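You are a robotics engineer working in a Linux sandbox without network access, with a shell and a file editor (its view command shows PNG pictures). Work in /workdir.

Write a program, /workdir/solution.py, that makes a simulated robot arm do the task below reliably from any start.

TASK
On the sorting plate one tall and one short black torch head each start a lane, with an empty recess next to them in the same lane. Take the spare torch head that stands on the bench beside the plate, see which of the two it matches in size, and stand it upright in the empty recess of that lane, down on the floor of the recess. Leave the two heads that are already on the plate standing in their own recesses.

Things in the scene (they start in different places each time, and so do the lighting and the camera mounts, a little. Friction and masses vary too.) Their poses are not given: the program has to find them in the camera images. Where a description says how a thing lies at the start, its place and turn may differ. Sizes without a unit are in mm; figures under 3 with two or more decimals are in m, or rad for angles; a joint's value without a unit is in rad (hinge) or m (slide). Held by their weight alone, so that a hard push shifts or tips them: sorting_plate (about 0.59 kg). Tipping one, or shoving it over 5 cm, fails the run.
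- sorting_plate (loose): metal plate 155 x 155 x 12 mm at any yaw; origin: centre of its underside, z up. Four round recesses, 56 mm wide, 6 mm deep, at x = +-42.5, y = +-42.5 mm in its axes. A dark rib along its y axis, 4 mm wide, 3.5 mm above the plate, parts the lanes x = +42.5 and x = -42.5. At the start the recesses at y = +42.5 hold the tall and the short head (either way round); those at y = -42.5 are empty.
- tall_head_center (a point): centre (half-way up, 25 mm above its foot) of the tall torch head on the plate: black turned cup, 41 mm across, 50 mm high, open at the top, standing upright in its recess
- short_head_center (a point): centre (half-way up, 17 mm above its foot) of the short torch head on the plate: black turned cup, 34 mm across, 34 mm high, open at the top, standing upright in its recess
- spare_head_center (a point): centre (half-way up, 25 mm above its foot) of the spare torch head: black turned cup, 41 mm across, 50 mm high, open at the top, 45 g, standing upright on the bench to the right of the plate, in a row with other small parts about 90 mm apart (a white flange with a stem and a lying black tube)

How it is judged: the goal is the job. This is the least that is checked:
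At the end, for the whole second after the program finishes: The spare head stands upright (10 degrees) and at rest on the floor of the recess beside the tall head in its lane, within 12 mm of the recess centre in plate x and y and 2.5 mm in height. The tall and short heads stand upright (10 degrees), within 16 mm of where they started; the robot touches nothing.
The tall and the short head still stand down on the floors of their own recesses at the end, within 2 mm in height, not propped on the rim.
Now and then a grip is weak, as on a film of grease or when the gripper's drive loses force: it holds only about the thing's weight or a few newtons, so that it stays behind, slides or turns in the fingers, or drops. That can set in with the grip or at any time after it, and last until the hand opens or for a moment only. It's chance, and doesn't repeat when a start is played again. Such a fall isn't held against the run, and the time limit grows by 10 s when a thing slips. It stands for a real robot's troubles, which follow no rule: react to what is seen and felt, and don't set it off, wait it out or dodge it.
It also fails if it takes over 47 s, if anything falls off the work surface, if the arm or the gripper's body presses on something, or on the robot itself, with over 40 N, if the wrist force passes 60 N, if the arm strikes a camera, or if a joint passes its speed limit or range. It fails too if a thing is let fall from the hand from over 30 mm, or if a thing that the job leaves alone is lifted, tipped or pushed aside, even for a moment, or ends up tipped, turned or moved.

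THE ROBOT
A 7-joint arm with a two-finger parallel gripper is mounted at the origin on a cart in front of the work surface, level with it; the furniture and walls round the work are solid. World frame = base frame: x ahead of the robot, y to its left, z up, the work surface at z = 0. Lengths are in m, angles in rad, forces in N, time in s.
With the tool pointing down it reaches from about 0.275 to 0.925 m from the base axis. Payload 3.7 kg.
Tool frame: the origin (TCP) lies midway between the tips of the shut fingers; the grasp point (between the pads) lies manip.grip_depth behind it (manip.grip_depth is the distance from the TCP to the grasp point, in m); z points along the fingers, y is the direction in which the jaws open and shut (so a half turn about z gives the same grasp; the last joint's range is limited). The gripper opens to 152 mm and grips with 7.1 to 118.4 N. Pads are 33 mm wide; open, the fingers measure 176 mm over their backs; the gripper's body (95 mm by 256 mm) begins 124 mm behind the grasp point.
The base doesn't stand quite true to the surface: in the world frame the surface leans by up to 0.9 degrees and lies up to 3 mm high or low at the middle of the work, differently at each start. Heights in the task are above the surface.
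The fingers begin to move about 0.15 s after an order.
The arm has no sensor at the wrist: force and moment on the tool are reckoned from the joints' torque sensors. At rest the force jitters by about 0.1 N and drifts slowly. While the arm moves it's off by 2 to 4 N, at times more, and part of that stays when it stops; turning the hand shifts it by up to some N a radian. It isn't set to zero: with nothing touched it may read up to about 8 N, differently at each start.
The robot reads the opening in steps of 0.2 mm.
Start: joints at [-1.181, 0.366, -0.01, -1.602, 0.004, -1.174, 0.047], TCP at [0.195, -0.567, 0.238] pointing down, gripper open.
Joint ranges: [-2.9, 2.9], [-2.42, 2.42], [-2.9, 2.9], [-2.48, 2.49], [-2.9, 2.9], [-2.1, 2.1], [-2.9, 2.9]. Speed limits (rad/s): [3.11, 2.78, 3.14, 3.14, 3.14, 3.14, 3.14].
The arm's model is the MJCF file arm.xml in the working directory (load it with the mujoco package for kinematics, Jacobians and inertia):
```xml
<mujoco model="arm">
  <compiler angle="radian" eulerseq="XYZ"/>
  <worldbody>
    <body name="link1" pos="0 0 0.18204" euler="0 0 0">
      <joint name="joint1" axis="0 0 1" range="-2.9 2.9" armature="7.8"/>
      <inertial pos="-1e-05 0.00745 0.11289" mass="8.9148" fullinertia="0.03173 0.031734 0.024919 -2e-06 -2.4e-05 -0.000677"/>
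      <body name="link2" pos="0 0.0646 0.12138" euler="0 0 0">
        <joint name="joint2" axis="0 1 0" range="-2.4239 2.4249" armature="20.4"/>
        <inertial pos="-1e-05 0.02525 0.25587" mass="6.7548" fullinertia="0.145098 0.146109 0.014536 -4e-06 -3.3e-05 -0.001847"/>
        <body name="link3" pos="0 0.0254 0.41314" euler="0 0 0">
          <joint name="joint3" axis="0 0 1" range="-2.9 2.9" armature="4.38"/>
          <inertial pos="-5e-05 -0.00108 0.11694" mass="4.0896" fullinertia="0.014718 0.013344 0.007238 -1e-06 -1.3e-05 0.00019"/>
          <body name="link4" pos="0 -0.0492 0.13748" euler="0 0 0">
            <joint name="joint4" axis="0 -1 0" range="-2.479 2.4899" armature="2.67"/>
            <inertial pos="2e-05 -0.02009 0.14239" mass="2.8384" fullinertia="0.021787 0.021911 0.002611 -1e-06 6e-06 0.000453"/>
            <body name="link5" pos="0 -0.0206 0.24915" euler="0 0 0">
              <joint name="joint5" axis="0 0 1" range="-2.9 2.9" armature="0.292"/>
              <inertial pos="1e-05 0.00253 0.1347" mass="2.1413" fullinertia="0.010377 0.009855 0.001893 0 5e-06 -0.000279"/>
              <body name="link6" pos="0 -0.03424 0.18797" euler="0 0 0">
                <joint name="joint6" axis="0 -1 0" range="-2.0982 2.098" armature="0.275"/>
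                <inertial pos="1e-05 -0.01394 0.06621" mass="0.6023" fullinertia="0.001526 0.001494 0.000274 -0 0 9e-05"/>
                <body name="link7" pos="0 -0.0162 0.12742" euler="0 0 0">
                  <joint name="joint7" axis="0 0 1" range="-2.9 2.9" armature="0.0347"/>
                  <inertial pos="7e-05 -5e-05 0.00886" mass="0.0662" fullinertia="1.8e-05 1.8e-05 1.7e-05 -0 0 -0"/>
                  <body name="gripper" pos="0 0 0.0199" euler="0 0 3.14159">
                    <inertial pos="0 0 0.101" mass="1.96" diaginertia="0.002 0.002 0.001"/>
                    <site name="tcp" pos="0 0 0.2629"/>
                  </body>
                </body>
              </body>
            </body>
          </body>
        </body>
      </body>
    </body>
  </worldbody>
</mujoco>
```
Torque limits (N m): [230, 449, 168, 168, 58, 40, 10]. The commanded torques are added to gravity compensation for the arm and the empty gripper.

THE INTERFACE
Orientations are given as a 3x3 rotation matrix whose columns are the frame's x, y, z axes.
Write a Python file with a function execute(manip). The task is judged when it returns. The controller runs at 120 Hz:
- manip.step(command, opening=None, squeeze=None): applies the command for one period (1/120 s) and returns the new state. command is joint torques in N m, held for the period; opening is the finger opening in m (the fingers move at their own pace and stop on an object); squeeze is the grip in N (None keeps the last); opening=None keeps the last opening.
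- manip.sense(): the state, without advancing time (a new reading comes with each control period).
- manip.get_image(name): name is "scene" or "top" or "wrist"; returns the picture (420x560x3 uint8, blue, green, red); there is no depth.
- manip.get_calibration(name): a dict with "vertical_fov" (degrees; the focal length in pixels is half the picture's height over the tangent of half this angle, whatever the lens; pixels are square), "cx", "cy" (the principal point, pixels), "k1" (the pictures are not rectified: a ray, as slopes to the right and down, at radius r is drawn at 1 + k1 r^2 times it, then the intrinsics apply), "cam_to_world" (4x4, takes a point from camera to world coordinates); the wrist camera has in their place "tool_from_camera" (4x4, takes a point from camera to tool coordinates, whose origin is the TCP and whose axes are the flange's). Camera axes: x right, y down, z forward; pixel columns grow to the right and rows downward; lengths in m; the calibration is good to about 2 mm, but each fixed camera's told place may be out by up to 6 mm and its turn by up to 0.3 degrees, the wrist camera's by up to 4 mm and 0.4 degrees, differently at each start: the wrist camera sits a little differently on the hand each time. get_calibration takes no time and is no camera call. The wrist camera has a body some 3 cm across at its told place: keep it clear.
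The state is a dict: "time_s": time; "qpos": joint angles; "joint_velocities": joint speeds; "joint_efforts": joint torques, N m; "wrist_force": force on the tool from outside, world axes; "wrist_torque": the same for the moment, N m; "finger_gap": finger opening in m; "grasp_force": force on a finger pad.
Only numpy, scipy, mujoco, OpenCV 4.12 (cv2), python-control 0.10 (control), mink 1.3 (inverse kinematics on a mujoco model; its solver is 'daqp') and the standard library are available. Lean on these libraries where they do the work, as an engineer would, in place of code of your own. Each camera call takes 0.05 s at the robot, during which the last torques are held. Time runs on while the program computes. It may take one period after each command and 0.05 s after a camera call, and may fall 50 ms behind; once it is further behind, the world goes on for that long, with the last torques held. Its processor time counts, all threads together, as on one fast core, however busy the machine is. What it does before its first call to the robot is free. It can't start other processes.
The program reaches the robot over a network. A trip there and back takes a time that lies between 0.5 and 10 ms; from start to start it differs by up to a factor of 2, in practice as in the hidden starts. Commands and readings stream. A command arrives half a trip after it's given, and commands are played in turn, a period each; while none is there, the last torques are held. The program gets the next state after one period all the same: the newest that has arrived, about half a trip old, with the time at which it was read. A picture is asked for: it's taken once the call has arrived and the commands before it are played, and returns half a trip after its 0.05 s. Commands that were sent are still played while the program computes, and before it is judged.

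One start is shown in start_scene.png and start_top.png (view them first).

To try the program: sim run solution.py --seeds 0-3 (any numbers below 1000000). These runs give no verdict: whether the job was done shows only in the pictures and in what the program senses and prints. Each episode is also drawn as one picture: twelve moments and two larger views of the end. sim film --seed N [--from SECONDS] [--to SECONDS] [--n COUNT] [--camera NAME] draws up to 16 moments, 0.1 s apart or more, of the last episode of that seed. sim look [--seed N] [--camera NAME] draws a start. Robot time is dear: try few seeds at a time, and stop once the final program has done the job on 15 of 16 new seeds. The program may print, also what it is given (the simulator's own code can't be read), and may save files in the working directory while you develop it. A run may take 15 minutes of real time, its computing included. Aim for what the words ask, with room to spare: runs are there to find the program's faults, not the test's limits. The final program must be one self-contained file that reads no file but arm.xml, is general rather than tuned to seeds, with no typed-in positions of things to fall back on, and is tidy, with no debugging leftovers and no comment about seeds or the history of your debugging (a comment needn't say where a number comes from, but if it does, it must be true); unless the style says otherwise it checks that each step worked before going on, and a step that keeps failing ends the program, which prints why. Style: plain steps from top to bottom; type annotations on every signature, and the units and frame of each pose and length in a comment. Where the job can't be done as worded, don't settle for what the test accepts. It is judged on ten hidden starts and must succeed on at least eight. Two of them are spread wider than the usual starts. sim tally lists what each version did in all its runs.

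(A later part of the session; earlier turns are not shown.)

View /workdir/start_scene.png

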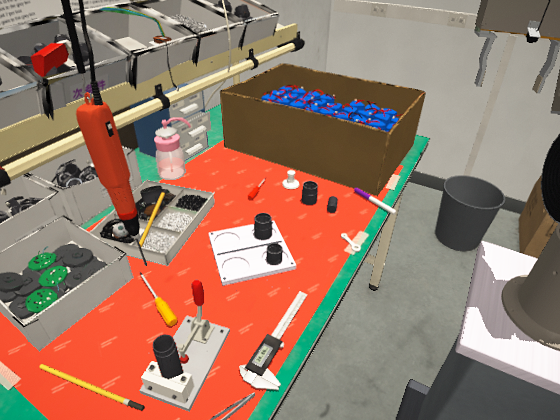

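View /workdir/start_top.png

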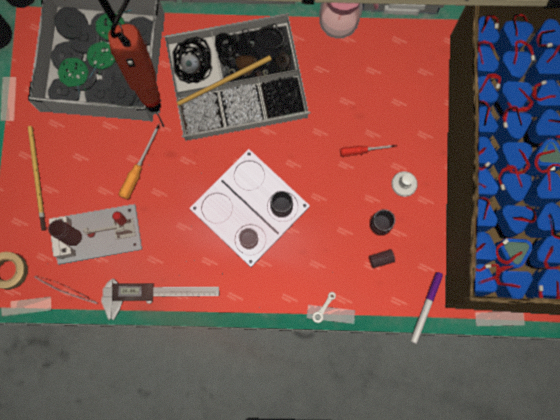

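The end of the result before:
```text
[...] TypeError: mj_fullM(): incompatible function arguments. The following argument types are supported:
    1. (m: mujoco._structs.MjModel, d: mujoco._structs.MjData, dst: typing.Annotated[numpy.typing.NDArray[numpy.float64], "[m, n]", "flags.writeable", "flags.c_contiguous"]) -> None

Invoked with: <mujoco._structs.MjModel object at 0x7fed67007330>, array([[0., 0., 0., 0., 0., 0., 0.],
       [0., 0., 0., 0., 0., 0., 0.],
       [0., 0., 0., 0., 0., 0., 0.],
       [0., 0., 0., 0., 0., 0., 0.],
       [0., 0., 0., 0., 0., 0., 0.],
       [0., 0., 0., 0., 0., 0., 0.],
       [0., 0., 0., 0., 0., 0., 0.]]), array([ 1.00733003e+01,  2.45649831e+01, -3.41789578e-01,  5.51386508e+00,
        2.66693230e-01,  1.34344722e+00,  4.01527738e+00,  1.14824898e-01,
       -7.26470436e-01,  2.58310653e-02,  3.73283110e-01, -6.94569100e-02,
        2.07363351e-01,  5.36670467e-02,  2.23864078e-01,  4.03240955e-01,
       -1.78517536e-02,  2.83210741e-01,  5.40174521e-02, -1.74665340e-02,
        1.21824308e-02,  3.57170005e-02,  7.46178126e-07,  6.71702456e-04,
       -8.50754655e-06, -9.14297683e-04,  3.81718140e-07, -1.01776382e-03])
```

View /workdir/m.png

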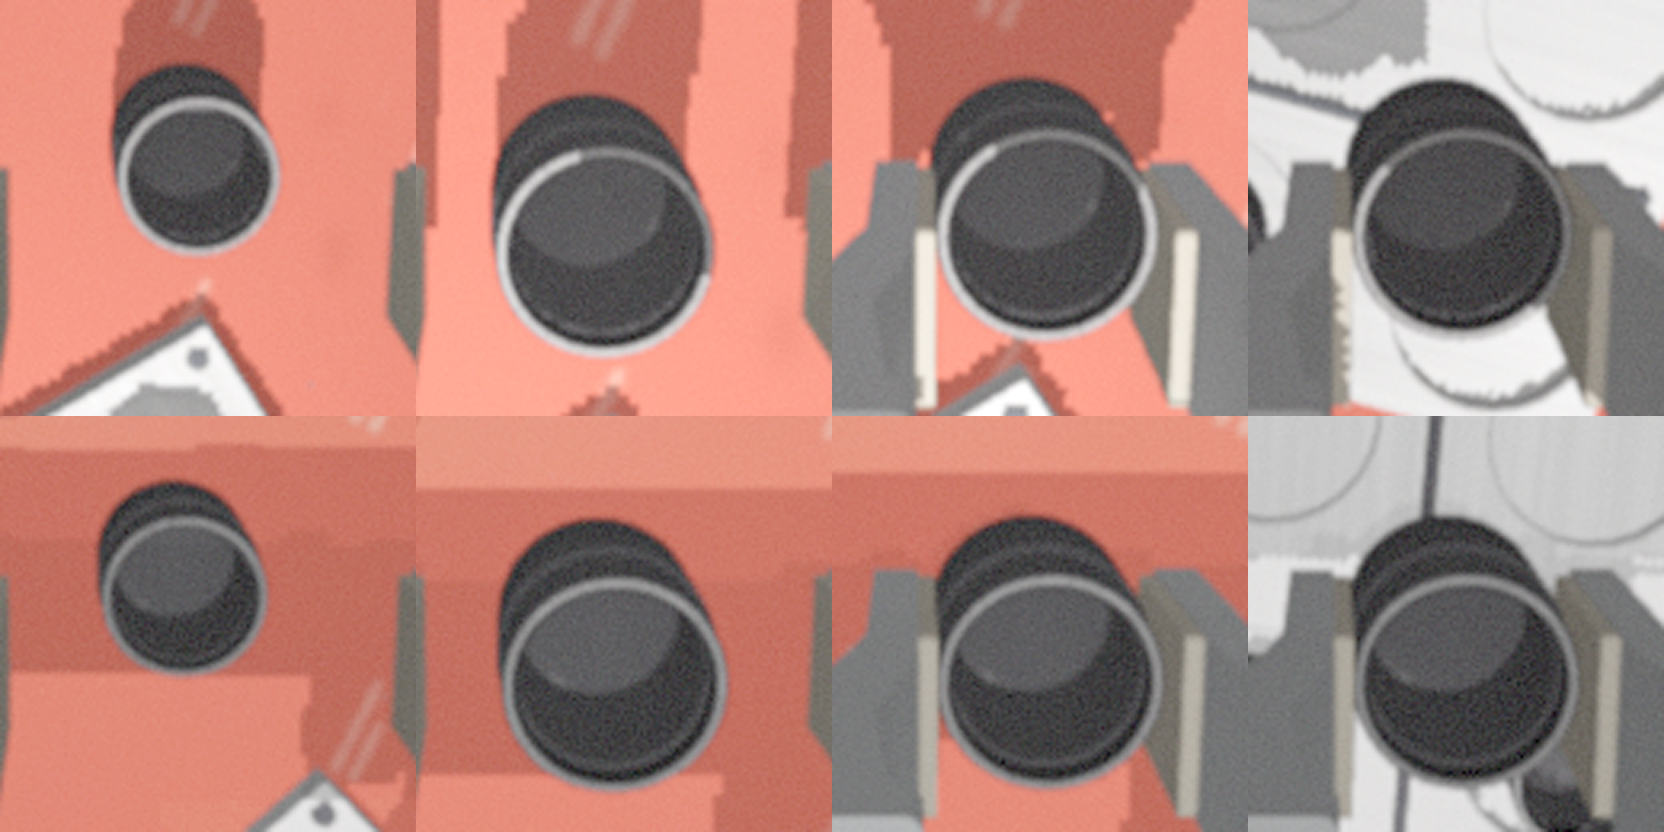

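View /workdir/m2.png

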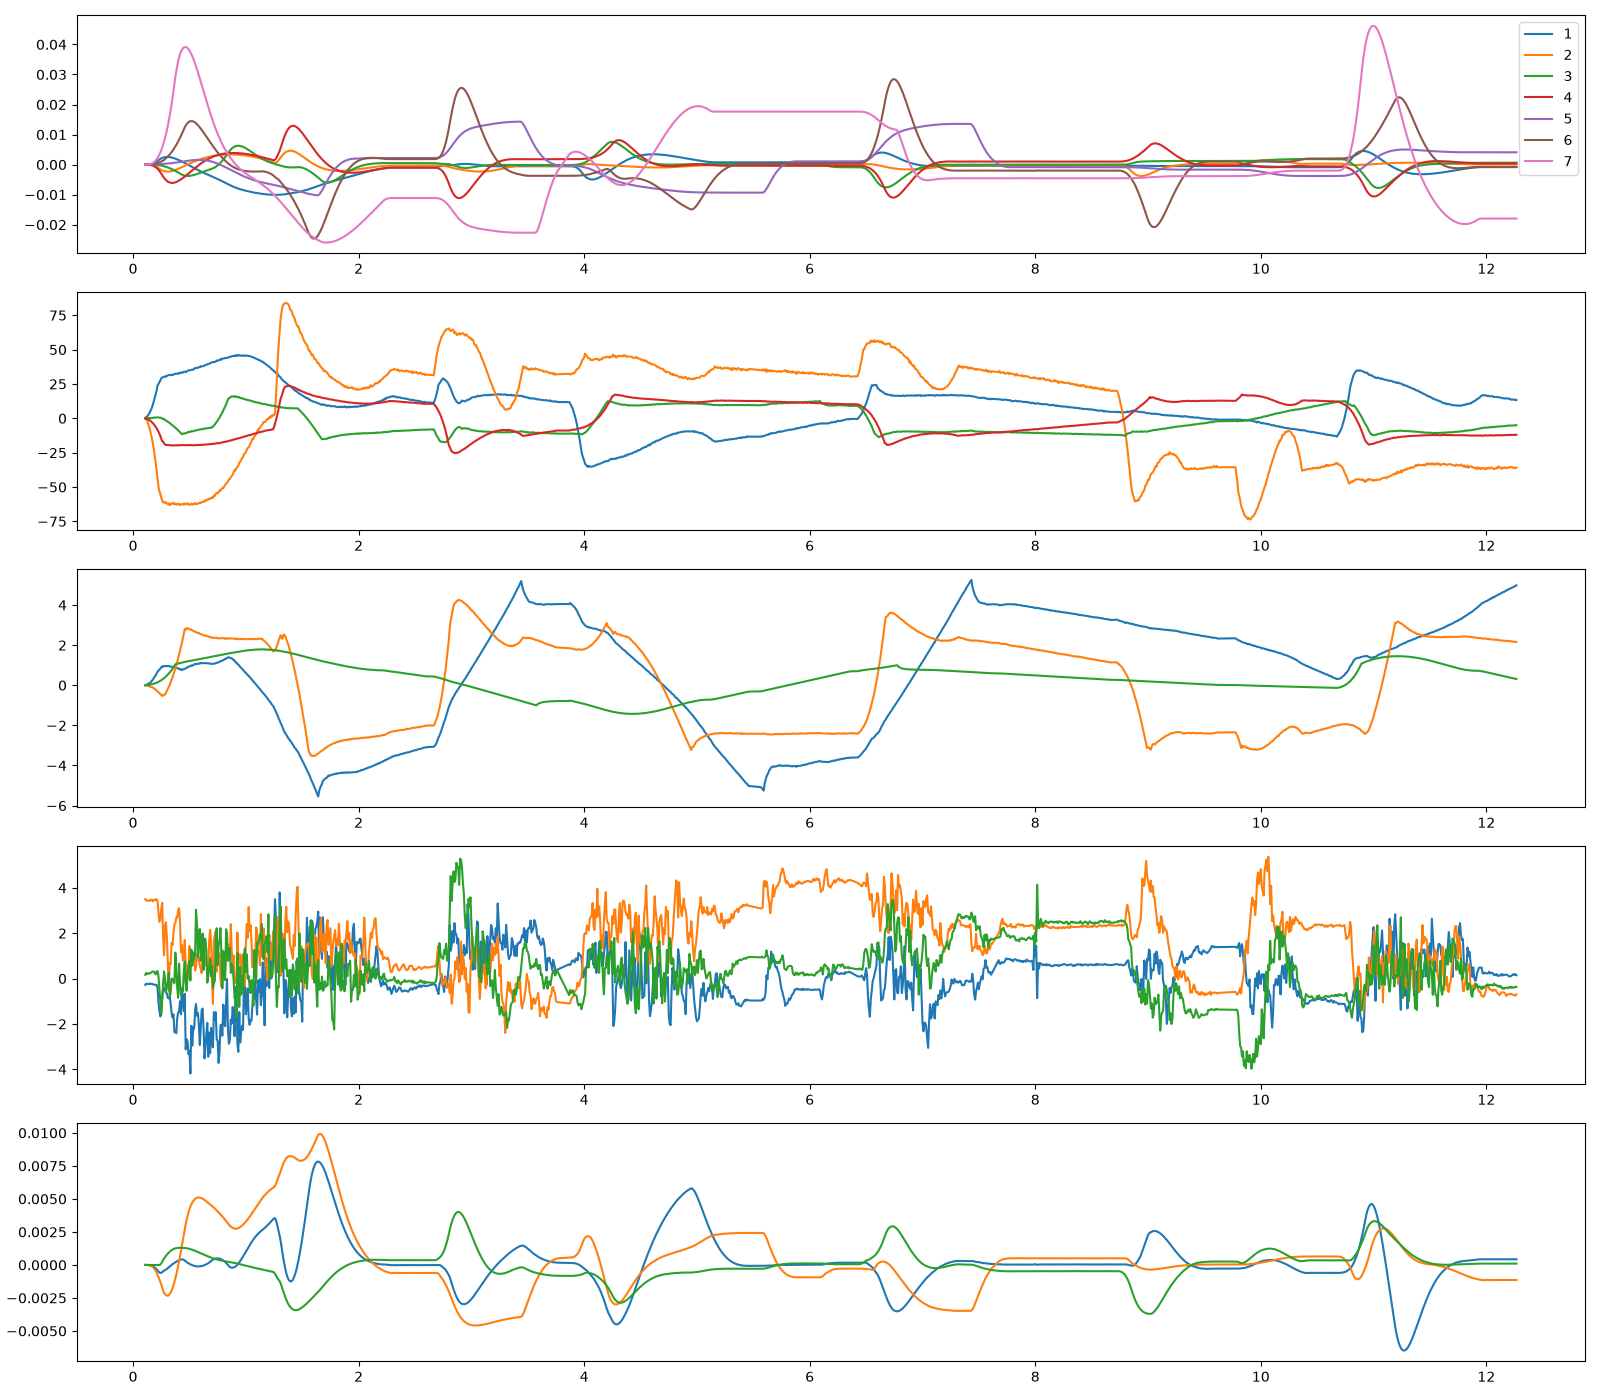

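```bash
cd /workdir; python3 -c "
import pickle,numpy as np,mujoco,scipy
print(scipy.__version__)
from scipy.ndimage import gaussian_filter1d as G
np.set_printoptions(precision=2,suppress=True)
m=mujoco.MjModel.from_xml_path('arm.xml');d=mujoco.MjData(m);m.opt.gravity[:]=0
for f in ['p2_1867','p2_907']:
    S,L=pickle.load(open(f'data/{f}.pkl','rb'))
    t=np.array([l[0]['time_s'] for l in L]);print(np.unique(np.diff(t).round(3)*1000,return_counts=True))
    k=np.r_[True,np.diff(t)>0];L=[l for l,a in zip(L,k) if a];t=t[k]
    v=np.array([l[0]['joint_velocities'] for l in L]);a=np.gradient(G(v,1.5,axis=0),t,axis=0);R=[]
    for l,vv,aa in zip(L,v,a):
        d.qpos[:]=l[0]['qpos'];d.qvel[:]=vv;d.qacc[:]=aa;mujoco.mj_inverse(m,d);R.append(l[2]-d.qfrc_inverse)
    R=np.array(R)
    print(np.array([np.linalg.lstsq(np.c_[np.sign(v[:,j]),v[:,j]][abs(v[:,j])>.01],R[abs(v[:,j])>.01,j],rcond=None)[0] for j in range(7)]).T)
    print(S[0][2])
"; for s in $(seq 100 139); do sim look --seed $s --camera top; done | tail -1
python3 -c "
import cv2,numpy as np
I=[cv2.resize(cv2.imread(f'/workdir/pics/look_{i}.png')[70:340,110:490],None,fx=.7,fy=.7,interpolation=cv2.INTER_AREA) for i in range(9,49)]
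cv2.imwrite('/workdir/m.png',np.vstack([np.hstack(I[i:i+5]) for i in range(0,40,5)]))"
```

View /workdir/m.png

```text
1.16.1
(array([  8.,  58.,  67., 108., 167.]), array([1384,    2,    2,    2,    1]))
[[17.25 36.83  9.83 12.87  4.14  2.44  0.78]
 [13.9  21.07 14.97  7.99  1.29  1.23  0.43]]
{'vertical_fov': 31.533086256067193, 'cx': 288.6078165870367, 'cy': 215.21721568137676, 'k1': 0.11474729535360484, 'cam_to_world': array([[-0.03, -0.98,  0.19,  0.31],
       [-1.  ,  0.03,  0.01,  0.06],
       [-0.02, -0.19, -0.98,  1.36],
       [ 0.  ,  0.  ,  0.  ,  1.  ]])}
(array([  8.,  58.,  67., 108., 158.]), array([1384,    2,    2,    2,    1]))
[[17.27 36.97  9.84 12.85  4.17  2.45  0.78]
 [13.88 20.53 14.78  8.12  0.94  1.22  0.43]]
{'vertical_fov': 31.533086256067193, 'cx': 288.6078165870367, 'cy': 215.21721568137676, 'k1': 0.11474729535360484, 'cam_to_world': array([[ 0.02, -0.98,  0.17,  0.32],
       [-1.  , -0.02,  0.01,  0.06],
       [-0.  , -0.17, -0.98,  1.37],
       [ 0.  ,  0.  ,  0.  ,  1.  ]])}
picture: /workdir/pics/look_48.png
```

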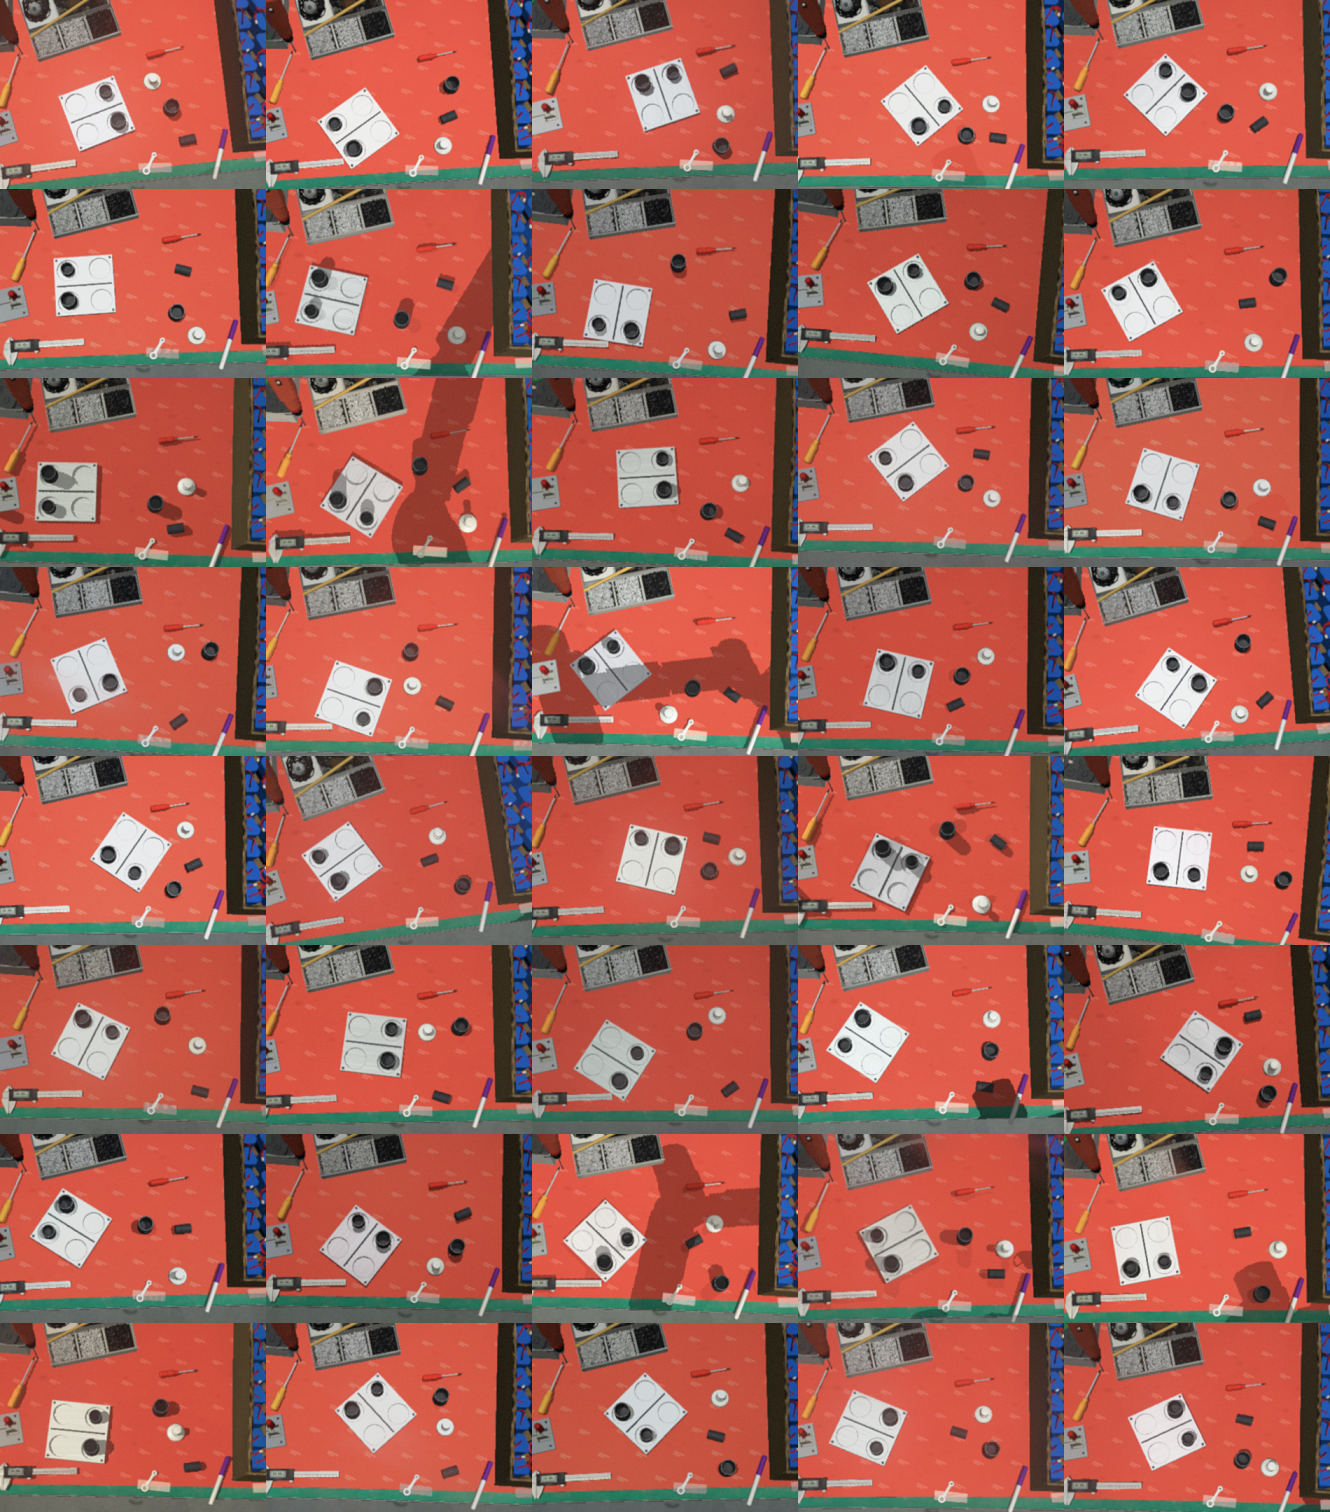

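```bash
cd /workdir; cat > solution.py <<'E'
"""Stand the spare torch head in the empty recess beside the head of its own size.

Lengths are in m, angles in rad, forces in N and times in s, unless marked px.
World frame: the robot's base, x ahead, y left, z up, the bench near z = 0.
Tool frame: origin at the TCP, z along the fingers, y along the jaws, x towards the camera.
Plate frame: origin in the centre of its underside, y along the rib towards the two heads.
A hand pose is [x, y, z, yaw, lean]: the TCP in the world frame, the heading of the tool's
x axis, and how far the hand leans from the vertical towards that heading.
"""
from dataclasses import dataclass
from typing import Any, Callable, Optional

import cv2
import mink
import mujoco
import numpy as np
from scipy.interpolate import CubicSpline
from scipy.ndimage import map_coordinates
from scipy.optimize import differential_evolution
from scipy.spatial.transform import Rotation

Array = np.ndarray
UP = np.array([0.0, 0.0, 1.0])

# The plate (m, plate frame).
PLATE_HALF = 0.0775
PLATE_TOP = 0.012
RECESS_FLOOR = 0.006
RECESS_OFFSET = 0.0425
RECESS_RADIUS = 0.028

# The hand (m, tool frame).
PAD_HALF_WIDTH = 0.0165
FINGER_THICKNESS = 0.012
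BODY_HALF = (0.0475, 0.128)
BODY_BEHIND_TCP = 0.135

# The servo: gains per unit inertia, and the joints' dry (N m) and viscous (N m s) friction.
PERIOD = 1 / 120
KP, KD, KI = 650.0, 38.0, 3000.0
DRY_FRICTION = np.array([17.2, 36.9, 9.8, 12.9, 4.15, 2.45, 0.78])
VISCOUS_FRICTION = np.array([13.9, 20.8, 14.9, 8.0, 1.1, 1.2, 0.43])
JOINT_SPEED = 2.0  # rad/s

# The job. Heights are in m along world z, openings in m between the pads.
TRAVEL_HEIGHT = 0.25  # TCP, above the carton on the right
PLATE_VIEW_HEIGHT = 0.15  # TCP
HEAD_VIEW_HEIGHT = 0.095  # TCP
LOW_CARRY = 0.024  # the head's foot, above the plate's rib
HIGH_CARRY = 0.070  # the head's foot, above the other heads
GRIP_ABOVE_FOOT = 0.020  # from the head's foot to the TCP
PICK_OPENING = 0.066
RELEASE_OPENING = 0.056
FULL_OPENING = 0.150
SQUEEZE = 25.0  # N
PLATE_YAW = np.radians(-125)  # turns the hand's flat side to the hanging screwdriver
PARK_YAW = np.radians(-90)
ATTEMPTS = 4

# The bench map: the world x and y (m) of its rows and columns.
CELL = 0.002
MAP_X = np.arange(0.28, 0.93, CELL)
MAP_Y = np.arange(-0.40, 0.50, CELL)


class StepFailed(Exception):
    """A step did not work and the job cannot go on."""


@dataclass(frozen=True)
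class Size:
    """A kind of torch head; radius and height in m."""
    name: str
    radius: float
    height: float


TALL = Size("tall", 0.0205, 0.050)
SHORT = Size("short", 0.017, 0.034)
RIM_WIDTH = 0.0022  # m, of the light ring round a head's mouth


@dataclass
class Head:
    """A head's foot centre (m) and unit axis, world frame unless said otherwise."""
    size: Size
    foot: Array
    axis: Array
    match: float = 0.0  # how well its edges fit the picture, at most 1

    def tilt(self) -> float:
        """Angle from the vertical (rad)."""
        return float(np.arccos(np.clip(self.axis[2], -1, 1)))

    def moved(self, transform: Array) -> "Head":
        """The same head in the frame that a 4x4 transform (m) leads to."""
        turn = transform[:3, :3]
        return Head(self.size, turn @ self.foot + transform[:3, 3], turn @ self.axis, self.match)


@dataclass
class Plate:
    """The plate's origin (m) and yaw (rad), world frame."""
    origin: Array
    yaw: float

    def to_world(self, points: Array) -> Array:
        """Points (m) from the plate frame to the world frame."""
        return points @ Rotation.from_euler("z", self.yaw).as_matrix().T + self.origin

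    def to_plate(self, points: Array) -> Array:
        """Points (m) from the world frame to the plate frame."""
        return (points - self.origin) @ Rotation.from_euler("z", self.yaw).as_matrix()

    def recess(self, lane: int, row: int) -> Array:
        """Centre of a recess's floor (m, world); lane and row are the signs of plate x and y."""
        return self.to_world(np.array([lane * RECESS_OFFSET, row * RECESS_OFFSET, RECESS_FLOOR]))


@dataclass
class Bench:
    """The free room on the bench."""
    room: Array  # bench map of the distance (m) to anything but the plate and the spare
    wall_y: float  # world y (m) of the carton's wall, where the mat ends on the right

    def room_at(self, points: Array) -> Array:
        """Free distance (m) round points (m, world)."""
        cells = [(points[..., 0] - MAP_X[0]) / CELL, (points[..., 1] - MAP_Y[0]) / CELL]
        return map_coordinates(self.room, cells, order=1)


# ---------------------------------------------------------------- seeing

class View:
    """A picture with its lens and the camera's 4x4 pose (m, world)."""

    def __init__(self, image: Array, lens: dict, pose: Array) -> None:
        self.image, self.lens, self.pose = image, lens, pose

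    def project(self, points: Array) -> Array:
        """Columns and rows (px) of points (m, world)."""
        local = (points - self.pose[:3, 3]) @ self.pose[:3, :3]
        slopes = local[..., :2] / local[..., 2:]
        slopes *= 1 + self.lens["k1"] * (slopes ** 2).sum(-1, keepdims=True)
        focal = self.image.shape[0] / 2 / np.tan(np.radians(self.lens["vertical_fov"]) / 2)
        return focal * slopes + [self.lens["cx"], self.lens["cy"]]

    def colours(self, pixels: Array) -> Array:
        """Blue, green and red at a two-dimensional array of places (px)."""
        return cv2.remap(self.image, pixels.astype(np.float32), None, cv2.INTER_LINEAR,
                         borderMode=cv2.BORDER_REPLICATE).astype(np.float32)

    def bench_map(self, height: float) -> Array:
        """The picture laid on the bench map at a height (m, world)."""
        x, y = np.meshgrid(MAP_X, MAP_Y, indexing="ij")
        return self.colours(self.project(np.dstack([x, y, np.full_like(x, height)])))

    def steps(self, points: Array, outward: Array, reach: float) -> Array:
        """Colour outside less colour inside, `reach` px either side of edge points (m, world)."""
        pixels = self.project(points)
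        across = reach * unit(self.project(points + 1e-3 * outward) - pixels)
        return self.colours(pixels + across) - self.colours(pixels - across)


def unit(vectors: Array) -> Array:
    """Vectors scaled to length 1."""
    return vectors / (np.linalg.norm(vectors, axis=-1, keepdims=True) + 1e-12)


def fit_edges(match: Callable[[Array, float], Array], spans: Array) -> tuple[Array, float]:
    """The parameters within +-spans with the best match, coarse to fine, and that match."""
    best = np.zeros(len(spans))
    for reach, share, rounds in ((3.0, 1.0, 25), (1.2, 0.3, 30)):
        bounds = np.clip(best + share * np.array([-spans, spans]), -spans, spans).T
        result = differential_evolution(
            lambda trials: -match(trials.T, reach), bounds, popsize=14, maxiter=rounds, tol=0,
            recombination=0.9, polish=False, vectorized=True, updating="deferred", rng=0)
        best = result.x
    return best, float(-result.fun)


def head_match(view: View, size: Size, feet: Array, axes: Array, reach: float) -> Array:
    """How well heads (rows of feet in m and axes, world) fit: the mouth and the foot's outline."""
    feet, axes = feet[:, None], axes[:, None]
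    side = unit(np.cross(axes, view.pose[:3, 3] - feet))
    near = np.cross(side, axes)
    angles = np.r_[np.linspace(0, 2 * np.pi, 28, endpoint=False), np.linspace(-1.3, 1.3, 16)]
    outward = near * np.cos(angles)[:, None] + side * np.sin(angles)[:, None]
    mouth = feet + size.height * axes + (size.radius - RIM_WIDTH) * outward[:, :28]
    foot = feet + size.radius * outward[:, 28:]
    red_steps = view.steps(np.hstack([mouth, foot]), outward, reach)[..., 2]
    return np.tanh(red_steps / 50).mean(1)


def fit_head(view: View, guess: Head, shift: float, rise: float, tilt: float) -> Head:
    """The head within `shift` (m, world x and y), `rise` (m, z) and `tilt` (rad) of a guess."""
    def poses(trials: Array) -> tuple[Array, Array]:
        axes = Rotation.from_rotvec(trials[:, 3:] @ np.eye(3)[:2]).apply(guess.axis)
        return guess.foot + trials[:, :3] + guess.size.height * (guess.axis - axes), axes

    best, match = fit_edges(
        lambda trials, reach: head_match(view, guess.size, *poses(trials), reach),
        np.array([shift, shift, rise, tilt, tilt]))
    feet, axes = poses(best[None])
    return Head(guess.size, feet[0], axes[0], match)


def identify_head(view: View, foot: Array) -> Head:
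    """The head, of whichever size fits better, that stands near a point (m, world)."""
    fits = [fit_head(view, Head(size, foot, UP), 0.016, 0.005, 0.0) for size in (TALL, SHORT)]
    return max(fits, key=lambda head: head.match)


def fit_plate(view: View, guess: Plate) -> Plate:
    """The plate, from the outline of its top face, near a guess."""
    normals = np.repeat([1, 1j, -1, -1j], 20)  # x + iy, plate frame
    outline = normals * PLATE_HALF * (1 + 1j * np.tile(np.linspace(-0.85, 0.85, 20), 4))

    def match(trials: Array, reach: float) -> Array:
        turn = np.exp(1j * (guess.yaw + trials[:, 3:]))
        points, outward = (np.dstack([z.real, z.imag, np.zeros(z.shape)])
                           for z in (outline * turn, normals * turn))
        points += guess.origin + PLATE_TOP * UP + trials[:, None, :3]
        return np.tanh(-view.steps(points, outward, reach)[..., 0] / 80).mean(1)

    best, quality = fit_edges(match, np.array([0.02, 0.02, 0.01, 0.07]))
    if quality < 0.45:
        raise StepFailed("the wrist camera cannot make out the plate's outline")
    return Plate(guess.origin + best[:3], guess.yaw + best[3])


def off_mat(colours: Array) -> Array:
    """1 where a bench map does not show the red mat, be it lit or shaded, and 0 where it does."""
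    return (colours[..., :2].max(-1) > 0.6 * colours[..., 2]).astype(np.float32)


def map_points() -> Array:
    """Every cell of the bench map (m, world, z = 0)."""
    return np.stack(np.meshgrid(MAP_X, MAP_Y, 0.0, indexing="ij"), -1)[:, :, 0]


def mean_over(values: Array, shape: Array) -> Array:
    """The mean of a bench map over a mask centred on each cell in turn."""
    return cv2.filter2D(values, -1, (shape / shape.sum()).astype(np.float32))


def find_plate(top: View) -> Plate:
    """The plate in the top view: a square of its size with mat all round, two recesses dark."""
    covered = off_mat(top.bench_map(PLATE_TOP))
    x, y = CELL * np.mgrid[-62:63, -62:63]
    best_score, origin, yaw = -1.0, np.zeros(3), 0.0
    for angle in np.radians(np.arange(0, 90, 3)):
        local = (x + 1j * y) * np.exp(-1j * angle)
        beyond = np.maximum(abs(local.real), abs(local.imag)) - PLATE_HALF  # m outside the edge
        score = (mean_over(covered, beyond < 0)
                 - mean_over(covered, (beyond > 0) & (beyond < 0.01)))
        row, column = np.unravel_index(score.argmax(), score.shape)
        if score[row, column] > best_score:
            best_score, yaw = score[row, column], angle
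            origin = np.array([MAP_X[row], MAP_Y[column], 0.0])
    if best_score < 0.6:
        raise StepFailed("the top camera shows no sorting plate")

    def first_row_brightness(plate: Plate) -> float:
        patch = np.mgrid[-0.01:0.01:5j, -0.01:0.01:5j, 0.02:0.02:1j].reshape(3, -1).T
        points = np.array([plate.recess(lane, 1) + patch for lane in (-1, 1)])
        return float(top.colours(top.project(points)).mean())

    return min((Plate(origin, yaw + k * np.pi / 2) for k in range(4)), key=first_row_brightness)


def find_spare(top: View, region: Array) -> Array:
    """The foot (m, world) of the fullest lone dark disc within a mask on the bench map."""
    colours = top.bench_map(TALL.height / 2)
    covered, red = off_mat(colours), colours[..., 2].copy()
    distance = CELL * np.hypot(*np.mgrid[-17:18, -17:18])
    disc, ring = distance < 0.019, abs(distance - 0.030) < 0.004
    dark = mean_over(red, disc) < 0.72 * mean_over(red, ring)
    score = (mean_over(covered, disc) - 0.5 * mean_over(covered, ring)) * (dark & region)
    if score.max() < 0.45:
        raise StepFailed("the top camera shows no spare head")
    return map_points()[np.unravel_index(score.argmax(), score.shape)]


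def survey_bench(top: View, plate: Plate, spare: Array) -> Bench:
    """What is in the way in the top view, other than the plate and the spare (m, world)."""
    cells = map_points()
    covered = off_mat(top.bench_map(PLATE_TOP)).astype(np.uint8)
    covered[abs(plate.to_plate(cells)).max(-1) < PLATE_HALF + 0.006] = 0
    covered[np.linalg.norm(cells - spare, axis=-1) < TALL.radius + 0.012] = 0
    covered = cv2.morphologyEx(covered, cv2.MORPH_OPEN, np.ones((3, 3), np.uint8))
    room = CELL * cv2.distanceTransform(1 - covered, cv2.DIST_L2, cv2.DIST_MASK_PRECISE)
    _, labels, stats, _ = cv2.connectedComponentsWithStats(1 - covered)
    mat = labels == 1 + stats[1:, cv2.CC_STAT_AREA].argmax()
    right_ends = MAP_Y[mat[abs(MAP_X - spare[0]) < BODY_HALF[1]].argmax(1)]
    return Bench(room, float(np.percentile(right_ends, 75)))


# ---------------------------------------------------------------- moving

def tool_axes(yaw: float, lean: float) -> Array:
    """The tool's axes as columns in the world frame, for a hand pose's yaw and lean (rad)."""
    return Rotation.from_euler("ZYX", [yaw, lean, np.pi]).as_matrix()


class Robot:
    """Torque servo, paths of the hand, fingers and cameras."""

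    def __init__(self, manip: Any) -> None:
        self.model = mujoco.MjModel.from_xml_path("arm.xml")
        self.model.opt.gravity[:] = 0  # the robot compensates gravity itself
        self.data = mujoco.MjData(self.model)
        self.ik = mink.Configuration(self.model)
        self.reach_task = mink.FrameTask("tcp", "site", position_cost=1.0, orientation_cost=0.5)
        self.elbow_task = mink.PostureTask(self.model, cost=0.1 * np.eye(7)[2])
        self.limits = [mink.ConfigurationLimit(self.model, min_distance_from_limits=0.08)]
        self.manip = manip
        self.state = manip.sense()
        self.joints = np.array(self.state["qpos"])  # rad, the servo's set point
        self.elbow_task.set_target(self.joints)
        self.integral = np.zeros(7)  # N m
        self.opening = FULL_OPENING
        tool = self.tool()
        self.pose = np.r_[tool[:3, 3], np.arctan2(tool[1, 0], tool[0, 0]), 0.0]  # set hand pose

    def tool(self) -> Array:
        """The measured 4x4 transform (m) from the tool frame to the world frame."""
        self.ik.update(self.state["qpos"])
        return self.ik.get_transform_frame_to_world("tcp", "site").as_matrix()

    def servo(self, velocity: Array, acceleration: Array) -> None:
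        """One period of computed-torque control about the set point (rad/s, rad/s^2)."""
        self.data.qpos[:], self.data.qvel[:] = self.state["qpos"], velocity
        mujoco.mj_forward(self.model, self.data)
        error = self.joints - self.state["qpos"]
        wanted = acceleration + KP * error + KD * (velocity - self.state["joint_velocities"])
        torque, growth = np.zeros(7), np.zeros(7)
        mujoco.mj_mulM(self.model, self.data, torque, wanted)
        mujoco.mj_mulM(self.model, self.data, growth, KI * PERIOD * error)
        self.integral = np.clip(self.integral + growth, -0.6 * DRY_FRICTION, 0.6 * DRY_FRICTION)
        friction = (0.85 * DRY_FRICTION * np.tanh((velocity + 5 * error) / 0.008)
                    + VISCOUS_FRICTION * velocity)
        torque += self.data.qfrc_bias + friction + self.integral
        self.state = self.manip.step(torque, self.opening, SQUEEZE)

    def hold(self, seconds: float) -> None:
        """Stay at the set point."""
        for _ in range(round(seconds / PERIOD)):
            self.servo(np.zeros(7), np.zeros(7))

    def solve(self, poses: Array) -> Array:
        """Joint angles (rad) for each hand pose of a path that starts at the set point."""
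        self.ik.update(self.joints)
        joints = [self.joints]
        for pose in poses[1:]:
            self.reach_task.set_target(mink.SE3.from_rotation_and_translation(
                mink.SO3.from_matrix(tool_axes(*pose[3:])), pose[:3]))
            for _ in range(5):
                step = mink.solve_ik(self.ik, [self.reach_task, self.elbow_task], 1.0, "daqp",
                                     damping=1e-5, limits=self.limits)
                self.ik.integrate_inplace(step, 1.0)
            if np.linalg.norm(self.reach_task.compute_error(self.ik)) > 0.005:
                raise StepFailed(f"the arm cannot reach the hand pose {pose.round(3)}")
            joints.append(self.ik.q.copy())
        return np.array(joints)

    def follow(self, poses: Array, speed: float,
               stop: Optional[Callable[[], bool]] = None) -> bool:
        """Go through hand poses at up to `speed` (m/s); brake and return False if stop() holds."""
        knots = np.linspace(0, 1, len(poses))
        path = CubicSpline(knots, self.solve(poses))
        hand_path = CubicSpline(knots, poses)
        ramp = 0.45  # s, to reach the cruising rate
        cruise = 1 / max(np.linalg.norm(hand_path(knots, 1)[:, :3], axis=1).max() / speed,
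                         abs(path(knots, 1)).max() / JOINT_SPEED, ramp)
        times = np.linspace(0, 1 / cruise + ramp, 200)
        rates = cruise * np.sin(np.pi / 2 * np.minimum(np.minimum(times, times[::-1]) / ramp, 1)) ** 2
        progress = CubicSpline(times, rates).antiderivative()

        self.hold(2 * PERIOD)
        clock, pace, stopped = 0.0, 1.0, False  # pace: path time per real time
        while clock < times[-1] and pace > 0:
            share, rate, gain = (float(progress(clock, order)) for order in range(3))
            braking = 10.0 * stopped  # pace lost per second
            self.joints, self.pose = path(share), hand_path(share)
            before = self.state["time_s"]
            self.servo(path(share, 1) * rate * pace,
                       path(share, 2) * (rate * pace) ** 2
                       + path(share, 1) * (gain * pace ** 2 - rate * braking))
            stopped = stopped or (stop is not None and stop())
            clock += pace * (self.state["time_s"] - before)
            pace -= braking * PERIOD
        if not stopped:
            self.joints, self.pose = path(1.0), poses[-1]
        return not stopped

    def move(self, pose: Array, speed: float, stop: Optional[Callable[[], bool]] = None) -> bool:
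        """Follow a straight line to a hand pose."""
        return self.follow(np.linspace(self.pose, pose, 12), speed, stop)

    def rise_to(self, height: float) -> None:
        """Move the TCP straight up to a height (m, world)."""
        self.move(np.r_[self.pose[:2], height, self.pose[3:]], 0.25)

    def move_until_touch(self, pose: Array, speed: float, force: float) -> bool:
        """Move to a hand pose; stop and return True if the upward force grows by `force` (N)."""
        at_rest = self.state["wrist_force"][2]
        return not self.move(pose, speed, lambda: self.state["wrist_force"][2] - at_rest > force)

    def set_fingers(self, opening: float) -> None:
        """Order an opening (m) and wait until the fingers stand still."""
        self.opening = opening
        self.hold(0.25)
        for _ in range(20):
            before = self.state["finger_gap"]
            self.hold(0.075)
            if abs(self.state["finger_gap"] - before) < 0.0005:
                return

    def look(self, camera: str, settle: float = 0.15) -> View:
        """Take a picture after standing still for `settle` s."""
        self.hold(settle)
        lens = self.manip.get_calibration(camera)
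        pose = self.tool() @ lens["tool_from_camera"] if camera == "wrist" else lens["cam_to_world"]
        view = View(self.manip.get_image(camera), lens, np.array(pose))
        self.state = self.manip.sense()
        return view
E
cat > t1.py <<'E'
from solution import *
import pickle,time
np.set_printoptions(precision=4,suppress=True,linewidth=200)
def V(s): return View(s[1],s[2],s[2]['cam_to_world'])
if __name__=='__main__':
  for f in ['p2_1867','p2_907']:
    S,L=pickle.load(open(f'data/{f}.pkl','rb'))
    t=time.process_time();top=V(S[0]);p=find_plate(top);sp=find_spare(top,(map_points()[...,1]<p.origin[1])&(abs(p.to_plate(map_points())).max(-1)>PLATE_HALF));b=survey_bench(top,p,sp);print(p,sp,b.wall_y,time.process_time()-t)
    for i in (2,3):
        t=time.process_time();p2=fit_plate(V(S[i]),p);print(p2,time.process_time()-t)
        for l in (-1,1):
            for sz in (TALL,SHORT):
                h=fit_head(V(S[i]),Head(sz,p2.recess(l,1),UP),.016,.005,0);print('  ',l,sz.name,p2.to_plate(h.foot),round(h.match,2))
    for i in (3,5,7,8,9):
        h=identify_head(V(S[i]),sp);print(i,h.size.name,h.foot,h.match);h2=fit_head(V(S[i]),h,.02,.015,.5);print('      ',h2.foot,h2.axis,h2.match)
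    tool=lambda i:S[i][2]['cam_to_world']@np.linalg.inv(S[i][2]['tool_from_camera'])
    g=h.moved(np.linalg.inv(tool(9)))
    for i in (9,10,13):
        t=time.process_time();h=fit_head(V(S[i]),g.moved(tool(i)),.01,.015,.3).moved(np.linalg.inv(tool(i)));print(i,h.foot,h.axis,h.match,time.process_time()-t)
E
python3 t1.py
```

```text
Plate(origin=array([0.578, 0.178, 0.   ]), yaw=np.float64(3.717551306747922)) [0.562 0.02  0.   ] -0.20199999999999985 0.37577381899999995
Plate(origin=array([0.5729, 0.1816, 0.0027]), yaw=np.float64(3.716981204039461)) 0.050041299999999955
   -1 tall [-0.0452  0.0436  0.001 ] 0.84
   -1 short [-0.0532  0.0449  0.0014] 0.53
   1 tall [0.0446 0.0484 0.0011] 0.48
   1 short [0.0424 0.0434 0.0083] 0.83
Plate(origin=array([0.5731, 0.1815, 0.0021]), yaw=np.float64(3.7194971040006863)) 0.050043119999999996
   -1 tall [-0.0448  0.0439  0.001 ] 0.89
   -1 short [-0.057  0.045  0.001] 0.45
   1 tall [0.0398 0.0458 0.0093] 0.46
   1 short [0.0435 0.0434 0.0094] 0.82
3 tall [ 0.5576  0.0212 -0.0049] 0.7267776131629944
       [ 0.5586  0.0198 -0.0169] [-0.0087 -0.0372  0.9993] 0.7704378366470337
5 tall [ 0.5545  0.0233 -0.005 ] 0.9151159524917603
       [ 0.5536  0.0254 -0.0199] [-0.003   0.0189  0.9998] 0.9567787647247314
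7 tall [ 0.5546  0.0233 -0.005 ] 0.918024480342865
       [ 0.5489  0.0388 -0.0181] [ 0.0934 -0.2469  0.9645] 0.9590806365013123
8 tall [ 0.5548  0.023  -0.005 ] 0.8864255547523499
       [0.5522 0.0321 0.0095] [ 0.1311 -0.4355  0.8906] 0.7159578204154968
9 tall [ 0.55    0.0226 -0.005 ] 0.8060649633407593
       [0.55   0.0213 0.0036] [ 0.075  -0.1969  0.9776] 0.6686768531799316
9 [0.0034 0.0035 0.034 ] [-0.0103  0.0068 -0.9999] 0.9244543313980103 0.053482760000000074
10 [0.0037 0.0039 0.0335] [-0.0126 -0.001  -0.9999] 0.9303483366966248 0.054304619999999915
13 [0.0038 0.0042 0.0327] [-0.0119 -0.0094 -0.9999] 0.8894352316856384 0.05438306000000015
Plate(origin=array([0.568, 0.094, 0.   ]), yaw=np.float64(5.550147021341968)) [ 0.614 -0.078  0.   ] -0.21399999999999986 0.36234465999999976
Plate(origin=array([0.5652, 0.0982, 0.0089]), yaw=np.float64(5.494917467277967)) 0.05212085000000011
   -1 tall [-0.0376  0.0344  0.001 ] 0.54
   -1 short [-0.0421  0.0428  0.001 ] 0.87
   1 tall [0.0446 0.0454 0.001 ] 0.84
   1 short [0.046  0.0556 0.0011] 0.43
Plate(origin=array([0.5647, 0.0983, 0.0069]), yaw=np.float64(5.495794681488376)) 0.05141951000000011
   -1 tall [-0.0357  0.0311  0.0023] 0.36
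   -1 short [-0.0425  0.0428  0.0015] 0.9
   1 tall [0.0449 0.0453 0.001 ] 0.88
   1 short [0.0381 0.0326 0.0105] 0.35
3 tall [ 0.6106 -0.0745 -0.005 ] 0.9058821201324463
       [ 0.6111 -0.0758 -0.014 ] [ 0.0293 -0.0238  0.9993] 0.9413435459136963
5 tall [ 0.6054 -0.07   -0.005 ] 0.8770932555198669
       [ 0.6054 -0.0698 -0.0081] [-0.0045  0.008   1.    ] 0.8816946148872375
7 tall [ 0.6054 -0.0701 -0.0049] 0.8761873245239258
       [ 0.6046 -0.0695 -0.0121] [0.0045 0.0162 0.9999] 0.8777247071266174
8 tall [ 0.6053 -0.0701 -0.005 ] 0.910818874835968
       [ 0.605  -0.0705 -0.0053] [0.0049 0.0127 0.9999] 0.915890634059906
9 tall [ 0.6018 -0.0699 -0.005 ] 0.8840143084526062
       [ 0.6013 -0.0704 -0.0058] [0.0096 0.0169 0.9998] 0.9026157259941101
9 [0.0002 0.0042 0.0255] [-0.0166 -0.0105 -0.9998] 0.9030744433403015 0.05480911999999982
10 [0.0004 0.0044 0.0249] [-0.0176 -0.0164 -0.9997] 0.8965333700180054 0.054259489999999744
13 [0.0005 0.0044 0.025 ] [-0.0169 -0.0157 -0.9997] 0.8672594428062439 0.054901250000000346
```

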